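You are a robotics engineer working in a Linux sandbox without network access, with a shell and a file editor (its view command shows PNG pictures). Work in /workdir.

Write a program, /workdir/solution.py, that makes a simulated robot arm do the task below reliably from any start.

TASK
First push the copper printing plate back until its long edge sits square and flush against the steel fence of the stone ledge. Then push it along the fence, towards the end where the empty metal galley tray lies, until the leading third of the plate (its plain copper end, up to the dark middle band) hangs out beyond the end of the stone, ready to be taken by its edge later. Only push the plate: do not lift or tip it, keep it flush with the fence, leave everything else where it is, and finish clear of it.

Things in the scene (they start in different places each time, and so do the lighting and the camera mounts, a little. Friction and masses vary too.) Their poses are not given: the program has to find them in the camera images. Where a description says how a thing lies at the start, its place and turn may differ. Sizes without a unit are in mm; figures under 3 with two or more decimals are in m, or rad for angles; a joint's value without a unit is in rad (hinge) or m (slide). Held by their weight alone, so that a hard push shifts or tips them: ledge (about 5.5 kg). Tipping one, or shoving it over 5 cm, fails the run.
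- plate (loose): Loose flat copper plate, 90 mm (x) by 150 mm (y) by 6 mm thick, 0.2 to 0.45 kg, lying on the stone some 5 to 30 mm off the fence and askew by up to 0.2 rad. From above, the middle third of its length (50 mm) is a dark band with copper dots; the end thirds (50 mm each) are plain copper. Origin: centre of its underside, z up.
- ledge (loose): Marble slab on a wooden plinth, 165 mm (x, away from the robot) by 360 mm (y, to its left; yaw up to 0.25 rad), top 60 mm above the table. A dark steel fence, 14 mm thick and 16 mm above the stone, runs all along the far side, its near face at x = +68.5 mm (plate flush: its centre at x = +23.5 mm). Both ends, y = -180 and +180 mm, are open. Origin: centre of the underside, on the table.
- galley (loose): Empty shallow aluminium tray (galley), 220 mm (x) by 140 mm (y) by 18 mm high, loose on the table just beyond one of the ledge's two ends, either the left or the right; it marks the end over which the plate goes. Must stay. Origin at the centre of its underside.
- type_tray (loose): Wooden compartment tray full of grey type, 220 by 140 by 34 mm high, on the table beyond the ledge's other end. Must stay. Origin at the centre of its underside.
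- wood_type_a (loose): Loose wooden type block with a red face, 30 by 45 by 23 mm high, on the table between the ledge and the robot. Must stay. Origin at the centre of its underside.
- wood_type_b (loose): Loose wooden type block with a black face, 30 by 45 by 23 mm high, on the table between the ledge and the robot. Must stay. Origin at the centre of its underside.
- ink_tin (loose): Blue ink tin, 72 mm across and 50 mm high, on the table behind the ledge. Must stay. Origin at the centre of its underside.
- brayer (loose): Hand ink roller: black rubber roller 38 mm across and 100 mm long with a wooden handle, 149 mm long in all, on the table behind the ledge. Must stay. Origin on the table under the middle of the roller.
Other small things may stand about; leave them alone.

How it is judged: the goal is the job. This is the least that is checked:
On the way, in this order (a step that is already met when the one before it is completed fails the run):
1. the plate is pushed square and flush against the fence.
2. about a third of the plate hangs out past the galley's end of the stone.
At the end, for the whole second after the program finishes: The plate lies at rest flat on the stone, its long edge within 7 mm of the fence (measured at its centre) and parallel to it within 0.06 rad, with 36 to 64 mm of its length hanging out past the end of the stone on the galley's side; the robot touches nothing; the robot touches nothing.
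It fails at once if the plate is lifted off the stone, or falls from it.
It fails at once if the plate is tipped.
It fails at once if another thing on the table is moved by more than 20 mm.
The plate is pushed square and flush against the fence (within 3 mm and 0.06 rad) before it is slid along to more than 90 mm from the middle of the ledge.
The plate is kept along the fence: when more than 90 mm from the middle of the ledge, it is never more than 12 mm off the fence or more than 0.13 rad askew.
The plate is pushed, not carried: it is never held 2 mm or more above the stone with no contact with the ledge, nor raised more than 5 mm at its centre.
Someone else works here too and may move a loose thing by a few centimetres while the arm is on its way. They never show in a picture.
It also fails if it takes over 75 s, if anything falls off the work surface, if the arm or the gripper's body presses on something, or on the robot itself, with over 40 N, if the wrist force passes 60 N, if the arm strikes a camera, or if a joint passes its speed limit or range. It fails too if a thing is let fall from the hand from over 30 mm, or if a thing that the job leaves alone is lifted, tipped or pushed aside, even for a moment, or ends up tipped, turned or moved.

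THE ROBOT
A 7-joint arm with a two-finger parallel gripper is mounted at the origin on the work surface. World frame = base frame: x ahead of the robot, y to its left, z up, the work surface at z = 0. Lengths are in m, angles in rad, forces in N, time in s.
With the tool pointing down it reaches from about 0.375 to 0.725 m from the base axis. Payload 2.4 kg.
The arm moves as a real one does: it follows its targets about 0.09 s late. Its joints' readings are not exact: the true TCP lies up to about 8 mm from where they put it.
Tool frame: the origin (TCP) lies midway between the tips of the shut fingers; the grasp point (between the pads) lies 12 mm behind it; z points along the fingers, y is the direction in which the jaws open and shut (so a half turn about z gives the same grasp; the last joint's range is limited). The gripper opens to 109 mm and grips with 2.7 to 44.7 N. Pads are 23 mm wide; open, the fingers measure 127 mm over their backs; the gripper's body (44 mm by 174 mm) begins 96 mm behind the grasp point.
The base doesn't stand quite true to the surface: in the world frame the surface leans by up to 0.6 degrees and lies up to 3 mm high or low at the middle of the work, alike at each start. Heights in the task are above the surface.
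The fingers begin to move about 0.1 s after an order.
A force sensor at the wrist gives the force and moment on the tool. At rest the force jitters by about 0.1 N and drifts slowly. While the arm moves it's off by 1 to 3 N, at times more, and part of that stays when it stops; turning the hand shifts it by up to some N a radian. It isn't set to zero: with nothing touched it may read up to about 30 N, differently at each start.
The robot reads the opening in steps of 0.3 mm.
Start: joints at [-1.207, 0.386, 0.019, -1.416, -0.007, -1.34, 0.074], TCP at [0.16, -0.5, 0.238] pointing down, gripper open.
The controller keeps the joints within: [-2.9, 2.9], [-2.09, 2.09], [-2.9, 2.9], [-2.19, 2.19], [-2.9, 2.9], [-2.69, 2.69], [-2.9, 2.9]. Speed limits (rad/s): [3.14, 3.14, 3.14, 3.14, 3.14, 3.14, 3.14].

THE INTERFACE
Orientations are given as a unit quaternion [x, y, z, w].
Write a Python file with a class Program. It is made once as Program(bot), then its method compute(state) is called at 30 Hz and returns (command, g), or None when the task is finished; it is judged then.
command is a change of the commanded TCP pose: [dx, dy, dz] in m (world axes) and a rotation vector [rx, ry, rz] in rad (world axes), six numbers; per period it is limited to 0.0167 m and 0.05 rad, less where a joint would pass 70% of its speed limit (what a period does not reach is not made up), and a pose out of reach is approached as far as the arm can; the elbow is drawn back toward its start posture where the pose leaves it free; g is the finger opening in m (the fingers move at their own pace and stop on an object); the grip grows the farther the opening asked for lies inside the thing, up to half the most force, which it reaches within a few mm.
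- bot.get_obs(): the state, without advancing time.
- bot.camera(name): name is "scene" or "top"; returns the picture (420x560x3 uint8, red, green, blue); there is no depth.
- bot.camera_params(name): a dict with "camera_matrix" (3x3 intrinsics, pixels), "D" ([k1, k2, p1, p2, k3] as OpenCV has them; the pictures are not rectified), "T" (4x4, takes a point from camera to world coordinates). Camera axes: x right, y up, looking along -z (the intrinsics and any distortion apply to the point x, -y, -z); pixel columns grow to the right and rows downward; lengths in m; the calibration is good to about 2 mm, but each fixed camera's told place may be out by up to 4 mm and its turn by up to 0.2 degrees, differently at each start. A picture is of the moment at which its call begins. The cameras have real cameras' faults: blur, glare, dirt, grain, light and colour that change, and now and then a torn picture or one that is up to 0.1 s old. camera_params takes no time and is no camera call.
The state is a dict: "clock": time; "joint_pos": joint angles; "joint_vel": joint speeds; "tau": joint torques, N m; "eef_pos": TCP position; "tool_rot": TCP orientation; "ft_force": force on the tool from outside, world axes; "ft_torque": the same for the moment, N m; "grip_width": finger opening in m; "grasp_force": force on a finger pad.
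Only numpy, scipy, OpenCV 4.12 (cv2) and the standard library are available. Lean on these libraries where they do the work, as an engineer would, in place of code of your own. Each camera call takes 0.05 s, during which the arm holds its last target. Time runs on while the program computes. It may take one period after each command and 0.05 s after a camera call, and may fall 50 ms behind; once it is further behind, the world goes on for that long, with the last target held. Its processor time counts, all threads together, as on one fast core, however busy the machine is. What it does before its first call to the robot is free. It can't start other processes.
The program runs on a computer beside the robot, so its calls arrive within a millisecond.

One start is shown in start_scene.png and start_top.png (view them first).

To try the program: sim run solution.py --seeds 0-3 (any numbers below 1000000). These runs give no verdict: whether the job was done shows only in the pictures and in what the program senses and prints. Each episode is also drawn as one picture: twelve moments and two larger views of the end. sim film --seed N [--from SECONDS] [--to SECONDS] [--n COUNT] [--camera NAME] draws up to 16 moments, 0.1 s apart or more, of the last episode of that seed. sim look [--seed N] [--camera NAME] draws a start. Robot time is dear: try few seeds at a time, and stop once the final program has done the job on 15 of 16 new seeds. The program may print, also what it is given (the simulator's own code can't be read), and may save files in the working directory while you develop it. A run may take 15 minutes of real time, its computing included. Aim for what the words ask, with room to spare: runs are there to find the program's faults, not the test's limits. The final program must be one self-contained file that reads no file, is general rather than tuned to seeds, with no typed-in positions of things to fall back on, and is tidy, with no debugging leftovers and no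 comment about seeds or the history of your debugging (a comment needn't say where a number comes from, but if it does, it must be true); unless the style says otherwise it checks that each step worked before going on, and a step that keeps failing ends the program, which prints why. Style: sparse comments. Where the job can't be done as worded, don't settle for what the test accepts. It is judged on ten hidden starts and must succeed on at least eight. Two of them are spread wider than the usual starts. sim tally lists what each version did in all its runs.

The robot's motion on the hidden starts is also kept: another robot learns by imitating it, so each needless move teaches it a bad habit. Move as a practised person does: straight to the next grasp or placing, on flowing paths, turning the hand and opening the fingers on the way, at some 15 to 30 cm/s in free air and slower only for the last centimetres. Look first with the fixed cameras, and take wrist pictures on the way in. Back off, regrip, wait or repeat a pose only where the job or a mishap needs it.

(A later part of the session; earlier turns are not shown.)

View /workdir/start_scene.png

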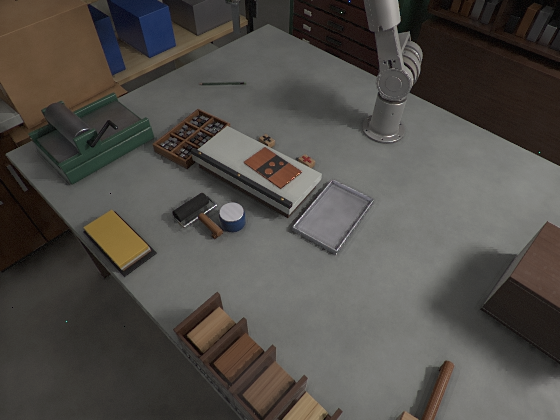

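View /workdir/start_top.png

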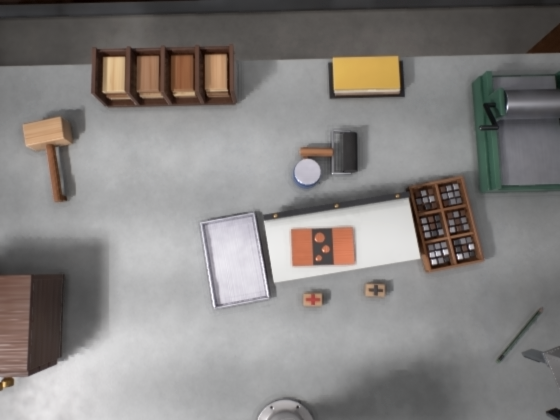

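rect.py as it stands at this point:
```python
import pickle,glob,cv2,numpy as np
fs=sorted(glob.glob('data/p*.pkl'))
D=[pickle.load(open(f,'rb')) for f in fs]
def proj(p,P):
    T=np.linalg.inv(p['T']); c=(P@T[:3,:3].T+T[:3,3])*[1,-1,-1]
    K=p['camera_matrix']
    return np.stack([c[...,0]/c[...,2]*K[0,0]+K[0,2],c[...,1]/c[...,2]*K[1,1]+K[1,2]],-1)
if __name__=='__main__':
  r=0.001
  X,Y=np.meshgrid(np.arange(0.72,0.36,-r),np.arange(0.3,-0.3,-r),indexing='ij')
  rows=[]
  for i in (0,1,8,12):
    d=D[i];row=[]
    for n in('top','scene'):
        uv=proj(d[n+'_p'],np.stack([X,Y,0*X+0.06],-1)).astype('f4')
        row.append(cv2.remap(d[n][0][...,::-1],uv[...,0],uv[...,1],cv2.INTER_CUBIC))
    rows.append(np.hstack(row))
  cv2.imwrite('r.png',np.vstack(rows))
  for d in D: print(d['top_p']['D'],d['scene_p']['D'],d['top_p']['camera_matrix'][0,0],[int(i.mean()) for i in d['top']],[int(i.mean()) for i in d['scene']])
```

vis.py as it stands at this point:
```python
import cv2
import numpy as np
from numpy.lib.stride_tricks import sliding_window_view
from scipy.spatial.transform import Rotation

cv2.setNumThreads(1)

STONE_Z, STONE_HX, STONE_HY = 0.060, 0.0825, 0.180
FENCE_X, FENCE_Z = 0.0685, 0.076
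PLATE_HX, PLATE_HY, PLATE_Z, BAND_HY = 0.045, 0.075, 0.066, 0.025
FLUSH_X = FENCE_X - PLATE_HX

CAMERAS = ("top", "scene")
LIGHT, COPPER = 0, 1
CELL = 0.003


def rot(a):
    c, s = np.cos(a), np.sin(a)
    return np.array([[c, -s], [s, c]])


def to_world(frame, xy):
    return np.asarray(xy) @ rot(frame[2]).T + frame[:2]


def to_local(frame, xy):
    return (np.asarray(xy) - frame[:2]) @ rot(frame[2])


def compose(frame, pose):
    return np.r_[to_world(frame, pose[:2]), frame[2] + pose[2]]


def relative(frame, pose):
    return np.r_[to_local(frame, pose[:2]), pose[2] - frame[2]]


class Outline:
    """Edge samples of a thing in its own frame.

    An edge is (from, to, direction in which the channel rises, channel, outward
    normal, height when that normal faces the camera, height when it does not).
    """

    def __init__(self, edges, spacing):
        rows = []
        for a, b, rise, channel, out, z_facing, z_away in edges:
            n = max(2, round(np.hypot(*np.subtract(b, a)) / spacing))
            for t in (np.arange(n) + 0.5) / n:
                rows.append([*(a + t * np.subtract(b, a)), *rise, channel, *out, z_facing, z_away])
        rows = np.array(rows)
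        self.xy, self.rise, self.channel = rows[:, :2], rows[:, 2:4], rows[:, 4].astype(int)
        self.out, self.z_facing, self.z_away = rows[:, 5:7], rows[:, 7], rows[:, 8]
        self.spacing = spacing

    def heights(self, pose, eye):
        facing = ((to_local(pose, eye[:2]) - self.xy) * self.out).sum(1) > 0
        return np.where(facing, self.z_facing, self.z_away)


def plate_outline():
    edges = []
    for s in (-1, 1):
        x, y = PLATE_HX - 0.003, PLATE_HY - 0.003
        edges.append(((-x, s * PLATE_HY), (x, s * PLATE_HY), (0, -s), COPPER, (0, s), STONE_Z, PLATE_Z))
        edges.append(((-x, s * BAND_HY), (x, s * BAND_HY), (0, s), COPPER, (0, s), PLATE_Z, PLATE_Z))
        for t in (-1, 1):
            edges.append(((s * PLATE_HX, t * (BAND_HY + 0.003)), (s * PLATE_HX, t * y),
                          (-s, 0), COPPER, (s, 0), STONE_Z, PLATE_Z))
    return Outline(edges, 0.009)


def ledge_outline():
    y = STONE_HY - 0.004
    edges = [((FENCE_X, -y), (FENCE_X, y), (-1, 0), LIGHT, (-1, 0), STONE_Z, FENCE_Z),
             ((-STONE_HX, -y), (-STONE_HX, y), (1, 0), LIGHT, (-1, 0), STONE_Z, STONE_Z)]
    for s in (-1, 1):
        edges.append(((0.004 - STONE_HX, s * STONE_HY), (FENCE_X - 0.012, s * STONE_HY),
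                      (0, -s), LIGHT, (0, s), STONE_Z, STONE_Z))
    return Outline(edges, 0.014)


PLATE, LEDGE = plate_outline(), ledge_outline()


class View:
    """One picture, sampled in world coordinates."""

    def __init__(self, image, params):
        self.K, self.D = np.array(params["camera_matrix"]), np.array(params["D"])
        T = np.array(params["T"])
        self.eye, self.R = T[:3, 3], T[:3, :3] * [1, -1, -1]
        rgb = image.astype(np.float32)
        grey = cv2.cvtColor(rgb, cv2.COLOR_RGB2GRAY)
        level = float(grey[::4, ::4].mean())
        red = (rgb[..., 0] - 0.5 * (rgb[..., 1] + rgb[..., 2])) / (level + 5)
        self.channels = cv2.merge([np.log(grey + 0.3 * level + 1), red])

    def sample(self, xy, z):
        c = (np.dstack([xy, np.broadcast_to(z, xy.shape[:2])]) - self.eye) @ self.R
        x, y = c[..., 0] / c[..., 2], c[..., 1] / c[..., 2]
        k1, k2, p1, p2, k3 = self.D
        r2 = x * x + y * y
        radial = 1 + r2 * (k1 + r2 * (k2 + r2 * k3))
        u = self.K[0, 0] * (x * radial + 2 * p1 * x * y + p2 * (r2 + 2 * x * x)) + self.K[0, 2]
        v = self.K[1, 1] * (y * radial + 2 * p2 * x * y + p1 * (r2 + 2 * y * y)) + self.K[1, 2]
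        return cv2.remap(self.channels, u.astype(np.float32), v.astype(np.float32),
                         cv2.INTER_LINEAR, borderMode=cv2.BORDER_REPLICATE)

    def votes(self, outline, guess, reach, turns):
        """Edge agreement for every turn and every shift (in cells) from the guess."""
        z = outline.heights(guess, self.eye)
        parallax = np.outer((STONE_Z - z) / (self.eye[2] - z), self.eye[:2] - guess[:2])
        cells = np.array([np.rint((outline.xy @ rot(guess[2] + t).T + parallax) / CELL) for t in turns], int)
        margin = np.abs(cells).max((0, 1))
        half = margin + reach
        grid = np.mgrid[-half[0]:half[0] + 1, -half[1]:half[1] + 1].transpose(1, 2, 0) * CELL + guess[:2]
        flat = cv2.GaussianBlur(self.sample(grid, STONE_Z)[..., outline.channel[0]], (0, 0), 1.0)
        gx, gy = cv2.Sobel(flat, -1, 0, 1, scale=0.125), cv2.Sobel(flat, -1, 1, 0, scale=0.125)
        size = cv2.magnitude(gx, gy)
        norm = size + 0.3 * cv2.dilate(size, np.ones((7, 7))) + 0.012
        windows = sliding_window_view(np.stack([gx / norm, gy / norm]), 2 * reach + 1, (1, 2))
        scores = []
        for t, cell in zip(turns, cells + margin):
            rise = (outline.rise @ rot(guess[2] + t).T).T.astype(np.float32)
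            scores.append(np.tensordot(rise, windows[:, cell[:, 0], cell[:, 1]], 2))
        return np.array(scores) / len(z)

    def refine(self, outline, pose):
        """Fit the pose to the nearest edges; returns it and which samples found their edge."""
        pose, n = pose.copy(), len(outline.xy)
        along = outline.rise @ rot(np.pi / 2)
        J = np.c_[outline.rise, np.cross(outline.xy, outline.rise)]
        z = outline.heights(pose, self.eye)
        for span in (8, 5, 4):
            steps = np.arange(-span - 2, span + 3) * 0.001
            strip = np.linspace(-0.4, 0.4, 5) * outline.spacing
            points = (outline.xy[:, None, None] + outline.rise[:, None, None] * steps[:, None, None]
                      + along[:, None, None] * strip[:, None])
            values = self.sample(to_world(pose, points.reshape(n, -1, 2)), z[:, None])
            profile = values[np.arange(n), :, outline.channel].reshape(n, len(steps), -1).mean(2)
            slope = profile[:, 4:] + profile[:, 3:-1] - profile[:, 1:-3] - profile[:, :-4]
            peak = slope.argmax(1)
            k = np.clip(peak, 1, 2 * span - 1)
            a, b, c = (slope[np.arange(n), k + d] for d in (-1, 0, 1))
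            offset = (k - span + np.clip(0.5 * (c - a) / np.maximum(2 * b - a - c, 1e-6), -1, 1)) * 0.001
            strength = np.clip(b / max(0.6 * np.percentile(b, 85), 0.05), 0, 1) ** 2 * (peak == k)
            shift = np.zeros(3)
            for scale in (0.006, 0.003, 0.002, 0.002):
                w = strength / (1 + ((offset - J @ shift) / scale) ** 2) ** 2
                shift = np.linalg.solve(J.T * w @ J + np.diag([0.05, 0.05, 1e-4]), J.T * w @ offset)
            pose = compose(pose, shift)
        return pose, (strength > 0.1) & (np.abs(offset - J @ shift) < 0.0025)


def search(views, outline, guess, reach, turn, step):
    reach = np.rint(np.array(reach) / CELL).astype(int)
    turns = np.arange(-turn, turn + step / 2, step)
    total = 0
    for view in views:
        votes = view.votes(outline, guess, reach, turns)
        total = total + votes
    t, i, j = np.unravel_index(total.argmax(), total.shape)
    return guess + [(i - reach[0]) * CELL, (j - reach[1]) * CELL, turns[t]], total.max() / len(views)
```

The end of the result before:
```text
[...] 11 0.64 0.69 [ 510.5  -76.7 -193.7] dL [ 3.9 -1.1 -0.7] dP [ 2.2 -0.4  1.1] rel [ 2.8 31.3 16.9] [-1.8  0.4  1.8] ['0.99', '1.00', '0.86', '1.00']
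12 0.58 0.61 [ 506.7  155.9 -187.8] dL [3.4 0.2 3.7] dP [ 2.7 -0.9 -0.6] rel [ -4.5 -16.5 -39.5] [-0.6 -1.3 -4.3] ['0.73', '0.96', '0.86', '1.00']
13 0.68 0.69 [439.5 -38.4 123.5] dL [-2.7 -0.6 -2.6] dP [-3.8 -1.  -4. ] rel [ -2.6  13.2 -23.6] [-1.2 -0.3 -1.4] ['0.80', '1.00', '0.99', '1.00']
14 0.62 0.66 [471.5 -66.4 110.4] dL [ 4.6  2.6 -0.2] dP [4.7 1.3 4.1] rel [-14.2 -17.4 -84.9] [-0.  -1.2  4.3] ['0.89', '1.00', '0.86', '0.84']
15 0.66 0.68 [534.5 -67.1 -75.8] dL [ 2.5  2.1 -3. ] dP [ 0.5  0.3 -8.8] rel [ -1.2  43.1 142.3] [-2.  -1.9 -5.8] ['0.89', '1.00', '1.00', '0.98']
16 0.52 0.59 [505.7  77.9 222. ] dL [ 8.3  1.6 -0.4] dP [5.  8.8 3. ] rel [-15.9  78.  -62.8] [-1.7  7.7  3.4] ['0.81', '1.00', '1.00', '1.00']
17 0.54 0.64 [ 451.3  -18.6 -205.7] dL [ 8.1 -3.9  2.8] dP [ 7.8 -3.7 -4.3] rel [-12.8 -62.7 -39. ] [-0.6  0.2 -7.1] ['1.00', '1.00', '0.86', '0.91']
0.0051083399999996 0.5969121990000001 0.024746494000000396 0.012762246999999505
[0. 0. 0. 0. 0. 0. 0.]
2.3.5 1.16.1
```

```bash
cd /workdir; mkdir -p ex; cat vis.py > explore.py; cat >> explore.py <<'E'

import pickle,time
def down(yaw): return Rotation.from_euler('z',yaw)*Rotation.from_euler('x',np.pi)
class Program:
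    def __init__(s,bot):
        s.bot=bot; s.g=s.run(); s.log=[]; s.pics=[]; s.w=0.0; s.tag=''
    def compute(s,st):
        s.st=st
        if not s.log: s.p=st['eef_pos'].copy(); s.R=Rotation.from_quat(st['tool_rot'])
        s.log.append((s.tag,st,s.p.copy()))
        return next(s.g,None)
    def cmd(s,p,R):
        c=np.r_[p-s.p,(R*s.R.inv()).as_rotvec()]; s.p=p.copy(); s.R=R
        return c,s.w
    def move(s,p,yaw,v=0.2,T=0):
        p0=s.p.copy();R0=s.R;dr=(down(yaw)*R0.inv()).as_rotvec();p=np.array(p)
        n=int(max(T,0.4,np.linalg.norm(p-p0)/v*1.3,np.linalg.norm(dr)/0.7)*30)
        for k in range(1,n+1):
            u=k/n;u=u*u*(3-2*u)
            yield s.cmd(p0+(p-p0)*u,Rotation.from_rotvec(dr*u)*R0)
    def wait(s,n):
        for _ in range(n): yield s.cmd(s.p,s.R)
    def pic(s,tag):
        s.pics.append((tag,s.st,{n:s.bot.camera(n) for n in CAMERAS}))
    def touch(s):
        s.tag='pre'
        yield from s.wait(6)
        f0=s.st['ft_force'].copy(); s.tag='down'
        while s.st['ft_force'][2]-f0[2]<3 and s.p[2]>0.045:
            yield s.cmd(s.p-[0,0,0.0005],s.R)
        s.tag='hold'
        yield from s.wait(8)
        print('touch',s.st['eef_pos'],s.p,s.st['ft_force']-f0)
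        s.tag='move'
    def run(s):
        np.set_printoptions(precision=4,suppress=True)
        par={n:s.bot.camera_params(n) for n in CAMERAS}
        s.pic('start')
        V=[View(s.pics[0][2][n],par[n]) for n in CAMERAS]
        L,sl=search(V,LEDGE,np.array([0.55,0,0]),(0.18,0.27),0.45,0.03)
        P,sp=search(V,PLATE,L,(0.07,0.15),0.4,0.05)
        L=V[0].refine(LEDGE,L)[0];P=V[0].refine(PLATE,P)[0]
        print(L,P,relative(L,P))
        s.w=0.06
        yield from s.move([0.5,-0.15,0.24],0)
        yield from s.move([0.62,0.25,0.36],-0.9)
        yield from s.wait(5); s.pic('a'); s.w=0
        yield from s.move([0.62,0.25,0.36],0.6)
        yield from s.wait(5); s.pic('b')
        for xy in [(-0.06,0.15),(0.035,0.15),(-0.06,0.12),(-0.06,-0.15),(0.035,-0.15)]:
            q=to_world(L,xy)
            yield from s.move([*q,0.10],L[2])
            yield from s.move([*q,0.072],L[2])
            yield from s.touch()
            s.pic('t')
            yield from s.move([*q,0.10],L[2])
        pickle.dump((par,s.log,s.pics,L,P),open('/workdir/ex/e%d.pkl'%int(L[0]*1000),'wb'))
E
sed -i 's/np.cross(outline.xy, outline.rise)/-(outline.xy * along).sum(1)/' vis.py explore.py; python3 - <<'E'
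import numpy as np
xy=np.array([.3,.7]);r=np.array([0,1.]);R=np.array([[0,-1],[1,0]])
print(xy[0]*r[1]-xy[1]*r[0], (xy*(r@R)).sum())
E
```

```text
0.3 0.3
```

```bash
cd /workdir; sed -i 's/-(outline.xy \* along).sum(1)/(outline.xy * along).sum(1)/' vis.py explore.py; sim run explore.py --seeds 0; ls pics ex
```

```text
seed 0: ran (27.16 s, 0.29 s of it while the program computed)
  peaks (forces smoothed over 0.04 s; joint_speed as a share of its limit): {'wrist_N': 11.15, 'joint_speed': 0.33}
  printed:
    [0.58   0.0166 0.1133] [0.5693 0.0897 0.2315] [-0.0023  0.0738  0.1182]
    touch [0.5009 0.1576 0.0643] [0.5034 0.1588 0.0605] [-1.7354 -0.2206  6.8114]
    touch [0.5953 0.1679 0.0646] [0.5978 0.1696 0.0605] [-2.0535 -0.1688  7.8572]
    touch [0.504  0.1276 0.0644] [0.5068 0.129  0.0605] [-2.5714  0.0095  8.3272]
    touch [ 0.5345 -0.1407  0.059 ] [ 0.5373 -0.1393  0.055 ] [-2.5966  1.0343 10.2766]
    touch [ 0.6289 -0.1296  0.0592] [ 0.6317 -0.1285  0.0555] [-1.9035  0.3353  6.9759]
seed 0 drawn, picture: /workdir/pics/film_19_0.png
1 run
ex:
e579.pkl

pics:
film_19_0.png
```

View /workdir/pics/film_19_0.png

```bash
cd /workdir; cat > ae.py <<'E'
import pickle,cv2,numpy as np
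from rect import proj
from scipy.spatial.transform import Rotation
np.set_printoptions(precision=2,suppress=True,linewidth=200)
par,log,pics,L,P=pickle.load(open('ex/e579.pkl','rb'))
ims=[]
for tag,st,im in pics[1:]:
    for n in('scene','top'):
        u,v=proj(par[n],st['eef_pos']).astype(int)
        c=cv2.getRectSubPix(im[n][...,::-1].copy(),(130,130),(float(u),float(v-20)))
        c=cv2.resize(c,None,fx=3,fy=3,interpolation=cv2.INTER_CUBIC)
        cv2.circle(c,(195,255),2,(0,255,0),-1)
        ims.append(c)
ims+= [ims[0]*0]*2
cv2.imwrite('r.png',np.vstack([np.hstack(ims[i*4:i*4+4]) for i in range(4)]))
f0=log[0][1]['ft_force']
k=[i for i,l in enumerate(log) if l[0]=='pre'][0]
for i,(tag,st,p) in enumerate(log):
    if (i%8==0 and i<k) or k<=i<k+60 or (i>k+60 and i%8==0 and i<k+400): print(i,tag,'%.2f'%st['clock'],p*1000,(st['eef_pos']-p)*1000,st['ft_force']-f0,round(st['grip_width'],4))
E
python3 ae.py
```

View /workdir/r.png

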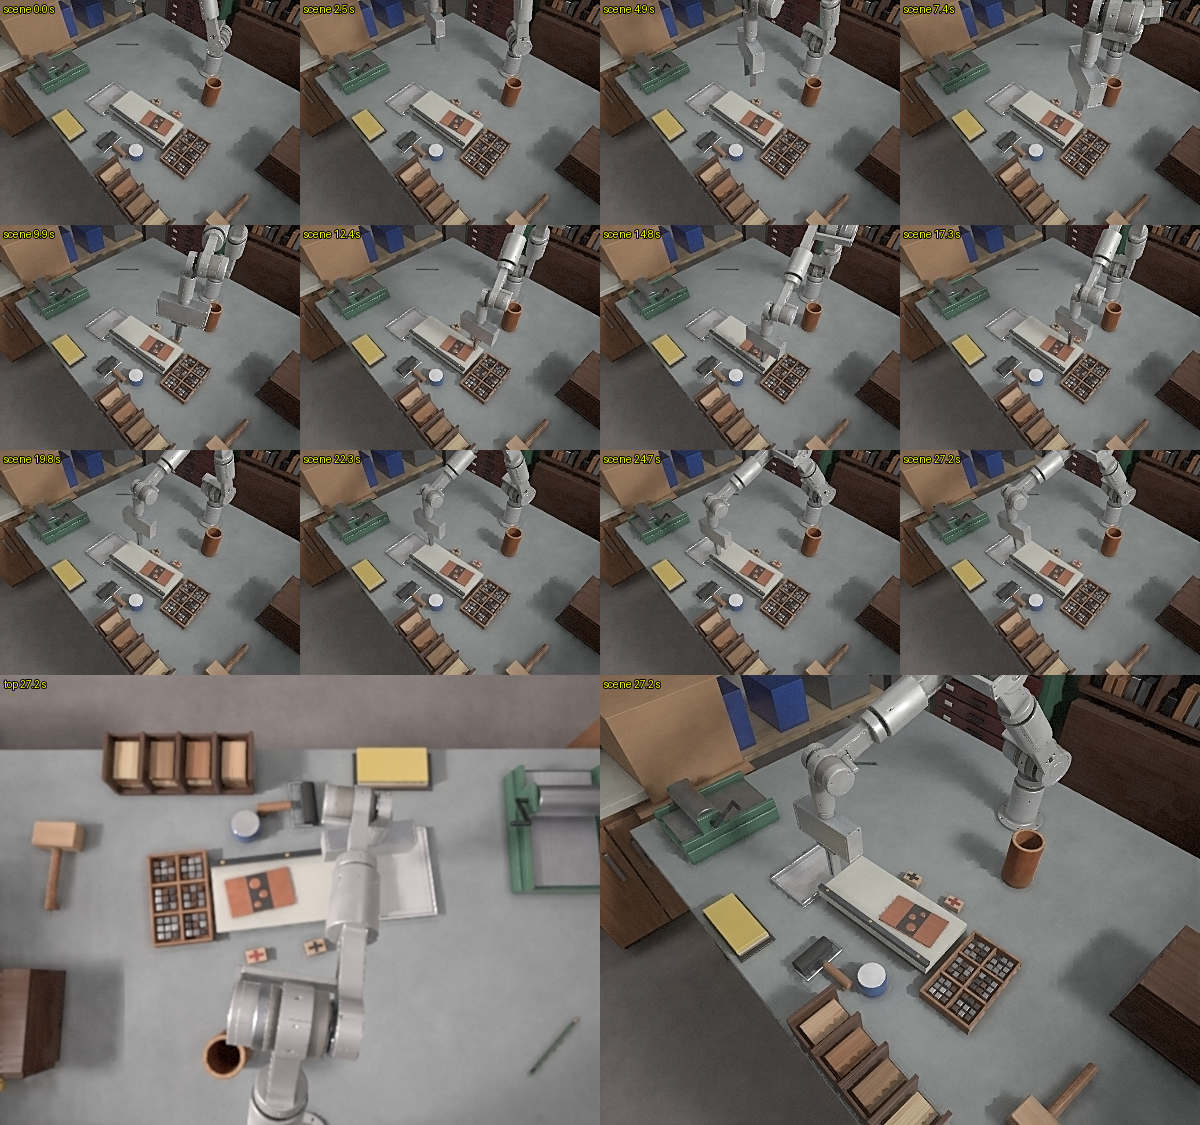

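```text
0  0.00 [ 162.39 -498.76  235.96] [0. 0. 0.] [0. 0. 0.] 0.1088
8  0.66 [ 169.31 -491.61  236.04] [-7.4  -5.34  0.48] [-0.19 -0.05 -0.  ] 0.0907
16  0.93 [ 188.41 -471.88  236.27] [-10.24  -8.71   2.03] [-0.55 -0.44 -0.79] 0.0608
24  1.19 [ 217.18 -442.16  236.61] [-12.13 -11.13   2.44] [-0.41 -0.15 -0.22] 0.06
32  1.46 [ 253.13 -405.02  237.04] [-13.97 -13.06   2.47] [-0.75 -0.36 -0.77] 0.06
40  1.73 [ 293.76 -363.05  237.53] [-15.16 -14.25   2.52] [-0.69  0.61 -0.53] 0.06
48  1.99 [ 336.58 -318.81  238.04] [-15.63 -14.64   2.56] [-1.17  0.2  -0.06] 0.06
56  2.26 [ 379.09 -274.9   238.55] [-15.72 -13.74   2.41] [-1.09  0.03  0.5 ] 0.06
64  2.52 [ 418.79 -233.89  239.03] [-15.58  -9.97   3.1 ] [-2.81 -0.8  -0.12] 0.06
72  2.79 [ 453.18 -198.37  239.44] [-13.83  -8.1    3.18] [-1.7  -0.31 -0.8 ] 0.06
80  3.06 [ 479.76 -170.9   239.76] [-9.54 -7.66  2.75] [-1.51 -0.79  0.38] 0.06
88  3.33 [ 496.05 -154.08  239.95] [-6.28 -4.62  2.44] [-1.55 -1.38 -0.36] 0.06
96  3.59 [ 500.2  -149.33  240.2 ] [-3.14 -2.41  2.33] [-2.44 -0.72 -0.3 ] 0.06
104  3.86 [ 504.7  -134.34  244.7 ] [ -7.65 -11.87   0.67] [-3.06 -1.02 -0.4 ] 0.06
112  4.12 [ 514.17 -102.77  254.17] [ -7.02 -14.58  -0.7 ] [-2.1  -2.1  -0.48] 0.06
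120  4.39 [527.37 -58.76 267.37] [ -8.48 -17.94  -1.7 ] [-2.72 -0.24 -0.4 ] 0.06
128  4.66 [543.06  -6.45 283.06] [ -8.75 -18.6   -2.4 ] [-1.48 -1.37 -0.42] 0.06
136  4.92 [560.  50. 300.] [ -8.76 -17.57  -2.67] [-1.46 -0.25  0.29] 0.06
144  5.19 [576.94 106.45 316.94] [ -8.64 -17.97  -2.55] [-1.88 -1.72 -0.52] 0.06
152  5.46 [592.63 158.76 332.63] [ -7.12 -16.48  -2.05] [-1.93 -0.4   0.11] 0.06
160  5.72 [605.83 202.77 345.83] [ -6.33 -13.27  -1.18] [-0.32 -0.78  0.68] 0.06
168  5.99 [615.3  234.34 355.3 ] [-6.1  -6.28 -0.  ] [-0.42  1.4   0.06] 0.06
176  6.26 [619.8  249.33 359.8 ] [-4.45 -1.04  1.38] [-1.29 -0.14 -0.07] 0.06
184  6.62 [620. 250. 360.] [-3.04 -0.7   2.58] [-1.14  0.15 -0.02] 0.06
192  6.89 [620. 250. 360.] [-2.31 -2.21  2.52] [-0.88  0.04  0.53] 0.0368
200  7.16 [620. 250. 360.] [-1.71 -1.8   0.42] [-0.91  0.62  0.72] 0.002
208  7.42 [620. 250. 360.] [-1.57 -1.74  0.09] [-2.09  0.09 -0.14] 0.0006
216  7.69 [620. 250. 360.] [-1.56 -1.76  0.1 ] [-2.32 -0.28  0.15] 0.0006
224  7.96 [620. 250. 360.] [-1.56 -1.79  0.11] [-2.6  -0.98 -0.09] 0.0006
232  8.22 [620. 250. 360.] [-1.55 -1.81  0.11] [-2.8  -1.35  0.45] 0.0006
240  8.49 [620. 250. 360.] [-1.55 -1.82  0.12] [-2.45 -1.83  0.13] 0.0006
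248  8.76 [620. 250. 360.] [-1.61 -1.98  0.44] [-2.01 -1.77 -0.15] 0.0006
256  9.12 [618.41 248.76 356.46] [-1.82 -0.87  4.82] [-2.27 -2.37  0.58] 0.0006
264  9.39 [607.09 239.91 331.22] [ 0.54  7.03 12.56] [-3.22 -1.75  0.63] 0.0006
272  9.66 [587.97 224.95 288.57] [ 3.36  6.84 17.51] [-1.67 -2.61  0.62] 0.0006
280  9.93 [564.71 206.77 236.72] [ 4.84  4.83 19.62] [-2.51 -1.16 -0.7 ] 0.0006
288  10.19 [541.   188.23 183.85] [ 4.09  3.89 19.11] [-2.82 -0.28  0.23] 0.0006
296  10.46 [520.5  172.2  138.13] [ 2.69  2.81 16.08] [-2.12 -1.11 -0.83] 0.0006
304  10.72 [506.89 161.55 107.77] [ 0.44  0.97 12.44] [-2.07 -1.6   0.05] 0.0006
312  10.99 [503.4  158.82  97.93] [-2.57 -1.36  6.22] [-2.43 -1.13 -0.33] 0.0006
320  11.26 [503.4  158.82  74.07] [-2.89 -1.33  9.38] [-2.73 -1.68 -0.02] 0.0006
323 pre 11.36 [503.4  158.82  72.  ] [-3.27 -1.46  3.93] [-2.63 -1.27 -0.64] 0.0006
324 pre 11.39 [503.4  158.82  72.  ] [-3.3  -1.47  2.88] [-2.45 -1.19 -0.4 ] 0.0006
325 pre 11.43 [503.4  158.82  72.  ] [-3.19 -1.47  2.47] [-2.23 -1.36 -0.55] 0.0006
326 pre 11.46 [503.4  158.82  72.  ] [-3.03 -1.45  2.4 ] [-2.01 -1.23 -0.15] 0.0006
327 pre 11.49 [503.4  158.82  72.  ] [-2.93 -1.44  2.42] [-2.38 -1.07 -0.11] 0.0006
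328 pre 11.53 [503.4  158.82  72.  ] [-2.92 -1.45  2.41] [-2.32 -1.18 -0.15] 0.0006
329 down 11.56 [503.4  158.82  71.5 ] [-2.92 -1.46  2.93] [-2.41 -1.21  0.04] 0.0006
330 down 11.59 [503.4  158.82  71.  ] [-2.83 -1.42  3.43] [-2.49 -1.    0.25] 0.0006
331 down 11.62 [503.4  158.82  70.5 ] [-2.64 -1.36  3.75] [-2.47 -1.19  0.38] 0.0006
332 down 11.66 [503.4  158.82  70.  ] [-2.57 -1.33  3.87] [-2.25 -1.29  0.32] 0.0006
333 down 11.69 [503.4  158.82  69.5 ] [-2.63 -1.34  3.89] [-2.49 -1.39  0.31] 0.0006
334 down 11.72 [503.4  158.82  69.  ] [-2.71 -1.35  3.88] [-2.15 -1.34  0.26] 0.0006
335 down 11.76 [503.4  158.82  68.5 ] [-2.79 -1.39  3.86] [-2.31 -1.37  0.18] 0.0006
336 down 11.79 [503.4  158.82  68.  ] [-2.81 -1.39  3.83] [-2.16 -1.26 -0.3 ] 0.0006
337 down 11.82 [503.4  158.82  67.5 ] [-2.82 -1.39  3.81] [-2.33 -1.23  0.16] 0.0006
338 down 11.86 [503.4  158.82  67.  ] [-2.83 -1.39  3.79] [-2.37 -1.2   0.11] 0.0006
339 down 11.89 [503.4  158.82  66.5 ] [-2.83 -1.41  3.77] [-1.82 -1.55 -0.32] 0.0006
340 down 11.93 [503.4  158.82  66.  ] [-2.83 -1.4   3.77] [-2.05 -1.36  0.09] 0.0006
341 down 11.96 [503.4  158.82  65.5 ] [-2.84 -1.41  3.75] [-1.76 -1.2  -0.2 ] 0.0006
342 down 11.99 [503.4  158.82  65.  ] [-2.85 -1.41  3.74] [-2.07 -1.12 -0.06] 0.0006
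343 down 12.03 [503.4  158.82  64.5 ] [-2.85 -1.41  3.74] [-2.28 -1.54 -0.35] 0.0006
344 down 12.06 [503.4  158.82  64.  ] [-2.85 -1.41  3.74] [-2.14 -0.98 -0.27] 0.0006
345 down 12.09 [503.4  158.82  63.5 ] [-2.85 -1.42  3.73] [-1.95 -1.07 -0.  ] 0.0006
346 down 12.12 [503.4  158.82  63.  ] [-2.86 -1.42  3.73] [-2.02 -1.35  0.  ] 0.0006
347 down 12.16 [503.4  158.82  62.5 ] [-2.85 -1.41  3.73] [-2.22 -0.97 -0.21] 0.0006
348 down 12.19 [503.4  158.82  62.  ] [-2.85 -1.42  3.72] [-2.25 -1.26 -0.2 ] 0.0006
349 down 12.22 [503.4  158.82  61.5 ] [-2.86 -1.41  3.72] [-2.44 -0.96  0.06] 0.0006
350 down 12.26 [503.4  158.82  61.  ] [-2.86 -1.42  3.72] [-2.36 -0.72 -0.01] 0.0006
351 down 12.29 [503.4  158.82  60.5 ] [-2.85 -1.43  3.81] [-3.34 -0.63  5.82] 0.0006
352 hold 12.32 [503.4  158.82  60.5 ] [-2.84 -1.42  3.8 ] [-4.08 -0.86  6.63] 0.0006
353 hold 12.36 [503.4  158.82  60.5 ] [-2.79 -1.38  3.77] [-4.13 -1.36  7.19] 0.0006
354 hold 12.39 [503.4  158.82  60.5 ] [-2.58 -1.26  3.76] [-3.9  -1.28  7.34] 0.0006
355 hold 12.43 [503.4  158.82  60.5 ] [-2.53 -1.23  3.77] [-3.98 -1.31  6.91] 0.0006
356 hold 12.46 [503.4  158.82  60.5 ] [-2.53 -1.23  3.77] [-4.25 -1.31  6.97] 0.0006
357 hold 12.49 [503.4  158.82  60.5 ] [-2.53 -1.23  3.78] [-4.05 -1.32  7.1 ] 0.0006
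358 hold 12.53 [503.4  158.82  60.5 ] [-2.54 -1.23  3.77] [-4.08 -1.39  6.71] 0.0006
359 hold 12.56 [503.4  158.82  60.5 ] [-2.53 -1.22  3.78] [-4.06 -1.4   6.66] 0.0006
360 move 12.69 [503.4  158.82  61.28] [-2.53 -1.22  3.01] [-3.97 -1.41  6.37] 0.0006
361 move 12.72 [503.4  158.82  63.43] [-2.53 -1.23  0.86] [-3.91 -1.22  6.38] 0.0006
362 move 12.76 [503.4  158.82  66.67] [-2.55 -1.24 -2.37] [-2.58 -1.03  5.63] 0.0006
363 move 12.79 [503.4  158.82  70.74] [-2.57 -1.14 -6.26] [-1.98 -0.91 -0.73] 0.0006
364 move 12.82 [503.4  158.82  75.36] [-3.88 -1.66 -9.59] [-2.3  -1.25 -1.53] 0.0006
365 move 12.86 [503.4  158.82  80.25] [ -5.44  -2.5  -11.56] [-2.74 -1.19 -1.41] 0.0006
366 move 12.89 [503.4  158.82  85.14] [ -5.68  -2.94 -12.36] [-2.82 -2.24 -1.02] 0.0006
367 move 12.93 [503.4  158.82  89.76] [ -5.19  -2.42 -12.21] [-2.3  -1.25 -0.7 ] 0.0006
368 move 12.96 [503.4  158.82  93.83] [ -4.6   -2.06 -11.34] [-2.09 -1.42  0.54] 0.0006
369 move 12.99 [503.4  158.82  97.07] [-4.01 -1.74 -9.85] [-2.32 -2.04  0.12] 0.0006
370 move 13.03 [503.4  158.82  99.22] [-3.47 -1.44 -7.68] [-2.12 -1.95  0.09] 0.0006
371 move 13.06 [503.4  158.82 100.  ] [-3.26 -1.33 -4.74] [-2.22 -0.89  0.62] 0.0006
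372 move 13.09 [504.24 158.92 100.  ] [-4.03 -1.43 -1.89] [-2.12 -0.9   0.4 ] 0.0006
373 move 13.12 [506.64 159.19 100.  ] [-6.51 -1.72 -0.09] [-2.51 -1.25  0.75] 0.0006
374 move 13.16 [510.39 159.62 100.  ] [-10.52  -2.18   0.93] [-3.91 -2.02 -0.19] 0.0006
375 move 13.19 [515.31 160.18 100.  ] [-13.72  -2.02   2.09] [-3.49 -1.62  0.26] 0.0006
376 move 13.22 [521.2  160.85 100.  ] [-16.19  -1.27   3.04] [-3.23 -1.77  0.16] 0.0006
377 move 13.26 [527.87 161.61 100.  ] [-18.7   -0.17   3.52] [-3.54 -0.36  0.05] 0.0006
378 move 13.29 [535.12 162.44 100.  ] [-20.64   0.1    3.74] [-2.89 -1.03 -0.73] 0.0006
379 move 13.32 [542.76 163.3  100.  ] [-22.    -0.27   3.87] [-2.51 -1.86 -0.13] 0.0006
380 move 13.36 [550.6 164.2 100. ] [-22.9   -0.53   3.94] [-2.12 -1.45 -0.37] 0.0006
381 move 13.39 [558.43 165.09 100.  ] [-23.34  -0.57   3.96] [-2.13 -1.38 -0.16] 0.0006
382 move 13.43 [566.07 165.96 100.  ] [-23.33  -0.56   3.95] [-2.19 -0.42  0.57] 0.0006
384 move 13.49 [579.99 167.54 100.  ] [-21.76  -0.38   3.86] [-3.29 -0.77 -0.37] 0.0006
392 move 13.76 [597.79 169.57  95.62] [-2.85 -1.29  7.1 ] [-1.9  -0.99  0.21] 0.0006
400 move 14.03 [597.79 169.57  72.55] [-2.51 -0.72  8.6 ] [-2.85 -1.44 -0.45] 0.0006
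408 down 14.29 [597.79 169.57  71.5 ] [-3.03 -1.02  3.13] [-2.4  -0.94  0.03] 0.0006
416 down 14.56 [597.79 169.57  67.5 ] [-2.89 -1.34  3.87] [-2.38 -1.4   0.06] 0.0006
424 down 14.82 [597.79 169.57  63.5 ] [-2.85 -1.57  3.75] [-2.47 -1.05  0.07] 0.0006
432 hold 15.09 [597.79 169.57  60.5 ] [-2.7  -1.63  4.07] [-4.23 -1.39  7.45] 0.0006
440 move 15.46 [597.79 169.57  63.43] [-2.53 -1.64  1.14] [-4.27 -1.44  8.  ] 0.0006
448 move 15.72 [597.79 169.57  97.07] [ -3.68  -2.03 -10.16] [-1.52 -1.15  0.25] 0.0006
456 move 15.99 [576.3  159.99 100.  ] [10.64  5.14  2.12] [-2.01 -0.78  0.2 ] 0.0006
464 move 16.26 [522.38 135.96 100.  ] [13.81  5.27  2.87] [-1.93 -1.53 -0.68] 0.0006
472 move 16.52 [506.79 129.02  95.62] [-1.75 -2.01  7.02] [-2.39 -0.97  0.53] 0.0006
480 move 16.79 [506.79 129.02  72.55] [-2.62 -1.35  8.9 ] [-2.27 -1.18 -0.73] 0.0006
488 down 17.06 [506.79 129.02  71.5 ] [-2.75 -1.39  3.28] [-2.2  -1.3   0.18] 0.0006
496 down 17.32 [506.79 129.02  67.5 ] [-2.82 -1.37  3.81] [-2.5  -1.21 -0.28] 0.0006
504 down 17.59 [506.79 129.02  63.5 ] [-2.86 -1.41  3.72] [-2.47 -1.02 -0.47] 0.0006
512 hold 17.86 [506.79 129.02  60.5 ] [-2.84 -1.42  3.88] [-4.7  -1.11  8.43] 0.0006
520 move 18.23 [506.79 129.02  63.43] [-2.84 -1.41  0.95] [-4.83 -1.54  8.29] 0.0006
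528 move 18.49 [506.79 129.02  97.07] [-4.3  -1.7  -9.97] [-2.36 -1.2   0.04] 0.0006
536 move 18.76 [507.92 119.13 100.  ] [-4.9   8.11  1.4 ] [-3.23  1.31 -0.1 ] 0.0006
544 move 19.02 [512.24  81.15 100.  ] [-3.78 13.66  2.7 ] [-2.56 -1.18 -0.32] 0.0006
552 move 19.29 [518.57  25.59 100.  ] [-4.51 16.94  2.85] [-2.97 -1.09 -0.41] 0.0006
560 move 19.56 [525.56 -35.83 100.  ] [-6.57 17.23  4.04] [-1.95 -1.53 -0.42] 0.0006
568 move 19.82 [531.88 -91.38 100.  ] [-6.68 11.88  4.15] [-2.77 -1.33 -0.66] 0.0006
576 move 20.09 [ 536.2  -129.36  100.  ] [-5.99  4.85  3.99] [-1.83 -1.68 -0.42] 0.0006
584 move 20.36 [ 537.33 -139.25   97.93] [-2.82 -2.01  4.81] [-2.49 -1.42  0.01] 0.0006
592 move 20.62 [ 537.33 -139.25   74.07] [-2.07 -1.02  9.73] [-1.98 -1.46 -0.83] 0.0006
600 pre 20.89 [ 537.33 -139.25   72.  ] [-2.92 -1.27  2.45] [-2.43 -1.34  0.09] 0.0006
608 down 21.16 [ 537.33 -139.25   68.  ] [-2.82 -1.4   3.93] [-2.23 -1.21  0.11] 0.0006
616 down 21.43 [ 537.33 -139.25   64.  ] [-2.87 -1.43  3.77] [-2.04 -0.73  0.03] 0.0006
624 down 21.69 [ 537.33 -139.25   60.  ] [-2.86 -1.42  3.72] [-2.46 -0.96  0.05] 0.0006
632 down 21.96 [ 537.33 -139.25   56.  ] [-2.86 -1.42  3.72] [-2.14 -0.72  0.04] 0.0006
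640 hold 22.23 [ 537.33 -139.25   55.  ] [-2.85 -1.42  4.01] [-4.95 -0.17 10.02] 0.0006
648 move 22.59 [ 537.33 -139.25   77.5 ] [ -5.34  -0.81 -13.48] [-3.04 -0.98 -0.66] 0.0006
656 move 22.86 [ 540.57 -138.88  100.  ] [-6.44 -1.84 -0.81] [-1.86 -0.86  0.24] 0.0006
664 move 23.12 [ 592.36 -132.99  100.  ] [-22.8   -5.09   3.74] [-3.03 -0.78  0.62] 0.0006
672 move 23.39 [ 631.72 -128.51  100.  ] [-7.96 -2.67  3.14] [-1.68 -0.99 -0.06] 0.0006
680 move 23.66 [ 631.72 -128.51   79.26] [-1.02 -0.91 12.35] [-2.83 -1.3  -0.27] 0.0006
688 pre 23.93 [ 631.72 -128.51   72.  ] [-3.46 -2.44  2.64] [-2.07 -1.05 -0.32] 0.0006
696 down 24.19 [ 631.72 -128.51   69.  ] [-3.1  -2.57  4.08] [-2.31 -1.17 -0.01] 0.0006
704 down 24.46 [ 631.72 -128.51   65.  ] [-3.06 -2.18  3.81] [-2.66 -1.43  0.03] 0.0006
712 down 24.73 [ 631.72 -128.51   61.  ] [-2.89 -1.51  3.73] [-3.14 -0.91  0.1 ] 0.0006
720 down 24.99 [ 631.72 -128.51   57.  ] [-2.81 -1.18  3.73] [-2.5  -1.5  -0.08] 0.0006
```

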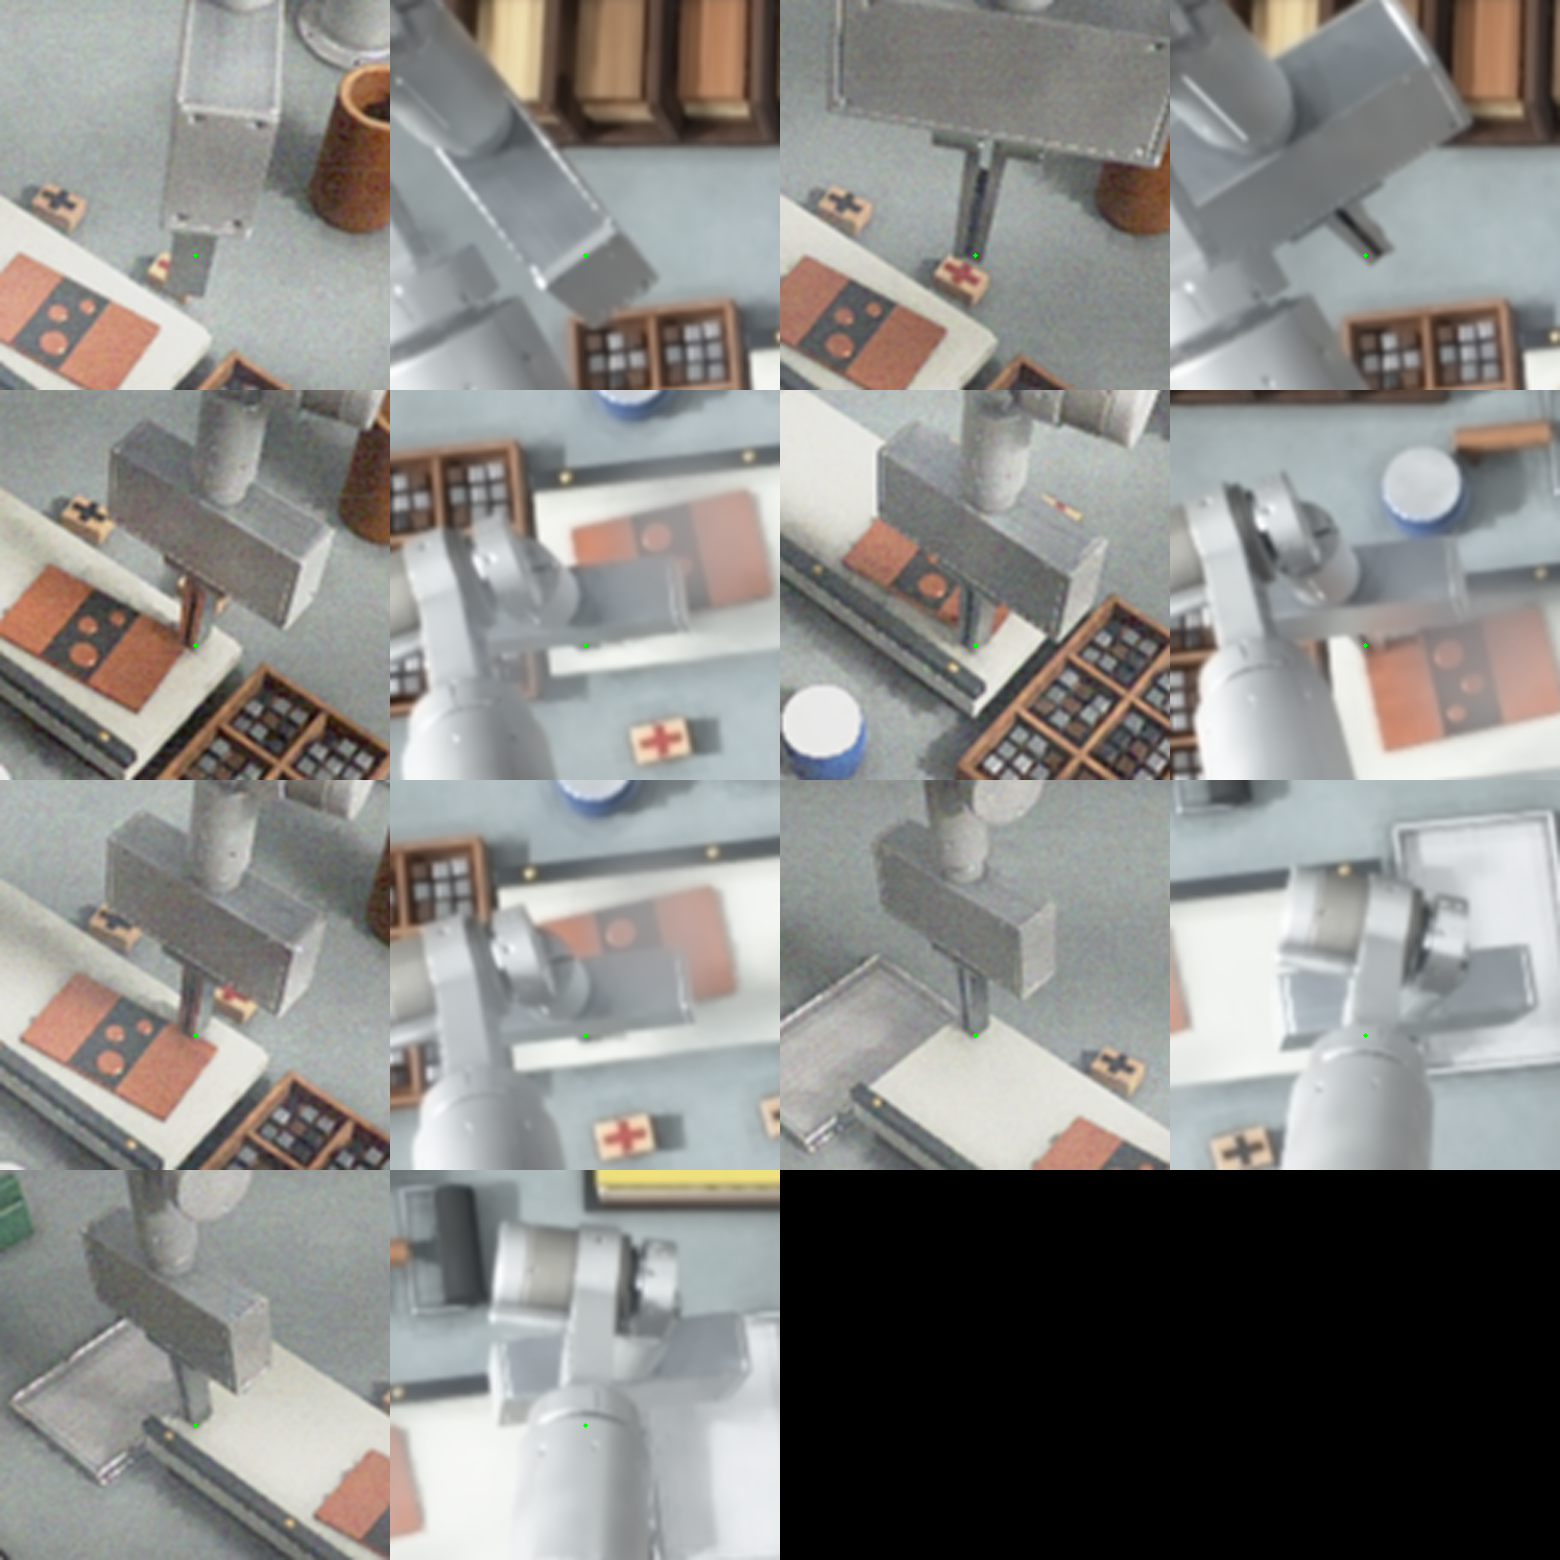

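```bash
cd /workdir; cat > fk.py <<'E'
import pickle,numpy as np
from scipy.spatial.transform import Rotation as R
np.set_printoptions(precision=4,suppress=True,linewidth=200)
par,log,pics,L,P=pickle.load(open('ex/e579.pkl','rb'))
Q=np.array([l[1]['joint_pos'] for l in log]);X=np.array([l[1]['eef_pos'] for l in log]);O=R.from_quat([l[1]['tool_rot'] for l in log])
import itertools
best=[]
for s in itertools.product((1,-1),repeat=5):
    sg=(1,1)+s
    r=R.identity(len(Q));Rs=[]
    for j,ax in enumerate('zyzyzyz'):
        r=r*R.from_euler(ax,(sg[j]*Q[:,j])[:,None]);Rs.append(r.as_matrix())
    e=(r.inv()*O); best.append(((e*e.mean().inv()).magnitude().max(),sg,Rs))
best.sort(key=lambda b:b[0]);e,sg,Rs=best[0];print(e,sg)
A=np.stack([np.tile([0,0,1.],(len(Q),1)),Rs[0][:,:,0],Rs[2][:,:,0],Rs[2][:,:,2],Rs[3][:,:,0],Rs[3][:,:,2],Rs[5][:,:,0],Rs[5][:,:,2],Rs[0][:,:,1],Rs[4][:,:,1]],-1).reshape(-1,10)
c,*_=np.linalg.lstsq(A,X.ravel(),rcond=None);print(c,np.abs(A@c-X.ravel()).max())
print(Q[350],X[350])
for z in(0.06,0.09,0.12,0.2):
  for lean in(0,0.05,0.1,0.15):
    q2=np.linspace(-1,1.5,5000);a=q2+2.19;t=np.pi+lean
    r=c[1]+c[2]*np.cos(q2)+c[3]*np.sin(q2)+c[4]*np.cos(a)+c[5]*np.sin(a)+c[6]*np.cos(t)+c[7]*np.sin(t)
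    h=c[0]-c[2]*np.sin(q2)+c[3]*np.cos(q2)-c[4]*np.sin(a)+c[5]*np.cos(a)-c[6]*np.sin(t)+c[7]*np.cos(t)
    print(z,lean,r[np.abs(h-z).argmin()])
E
python3 fk.py
cat > avg.py <<'E'
from vis import *
from rect import D,proj
out=[]
acc={}
for i,d in enumerate(D):
    V=[View(d[n][0],d[n+'_p']) for n in CAMERAS]
    L,sl=search(V,LEDGE,np.array([0.52,0.04,0]),(0.1,0.13),0.27,0.03)
    L=V[0].refine(LEDGE,L)[0]
    P,sp=search(V,PLATE,L,(0.07,0.15),0.4,0.05)
    P0,P1=[v.refine(PLATE,P)[0] for v in V]
    for n,l in zip(CAMERAS,(L,L+np.r_[(P1-P0)[:2],0])):
      for z in(0.076,0.06):
        X,Y=np.meshgrid(np.arange(0.12,-0.1,-.0005),np.arange(0.22,-0.22,-.0005),indexing='ij')
        W=to_world(l,np.dstack([X,Y]))
        uv=proj(d[n+'_p'],np.dstack([W,0*X+z])).astype('f4')
        im=cv2.remap(d[n][0][...,::-1],uv[...,0],uv[...,1],cv2.INTER_CUBIC).astype('f4')
        acc[n,z]=acc.get((n,z),0)+im/len(D)
for n in CAMERAS:
    a=acc[n,0.076];c=a[...,2]-a[...,0]
    for y in(0.155,0,-0.155):
        j=int((0.22-y)/.0005);s=cv2.GaussianBlur(c,(0,0),3)[70:110,j-40:j+40];i0,j0=np.unravel_index(s.argmax(),s.shape)
        print(n,0.12-(70+i0)*.0005,0.22-(j-40+j0)*.0005)
cv2.imwrite('r.png',np.vstack([np.hstack([acc[n,z] for n in CAMERAS]) for z in(0.076,0.06)]))
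E
python3 avg.py
```

View /workdir/r.png

```text
1.3634243586271282e-15 (1, 1, 1, -1, 1, -1, 1)
[ 0.2159  0.0017  0.0035  0.4711  0.0077  0.3441 -0.0075  0.33    0.0579 -0.0936] 0.0037969593436468774
[ 0.3751  0.5484 -0.0003 -1.6947 -0.0044 -0.8956  0.2681] [0.5005 0.1574 0.0647]
0.06 0 0.35260597877259076
0.06 0.05 0.3361044227121851
0.06 0.1 0.3200596921274548
0.06 0.15 0.30450652337834294
0.09 0 0.33566596061688214
0.09 0.05 0.3192664400597821
0.09 0.1 0.30329637937813436
0.09 0.15 0.28789286440537165
0.12 0 0.31494496439058667
0.12 0.05 0.298443408330181
0.12 0.1 0.2826651994921621
0.12 0.15 0.2675275552668209
0.2 0 0.23195698249652325
0.2 0.05 0.21545542643611756
0.2 0.1 0.20023105970865673
0.2 0.15 0.1861585597389147
top 0.0755 0.1505
top 0.0755 0.0005000000000000004
top 0.0755 -0.1495
scene 0.0755 0.15
scene 0.076 0.0
scene 0.076 -0.15
[ WARN:0@4.440] global loadsave.cpp:1063 imwrite_ Unsupported depth image for selected encoder is fallbacked to CV_8U.
```

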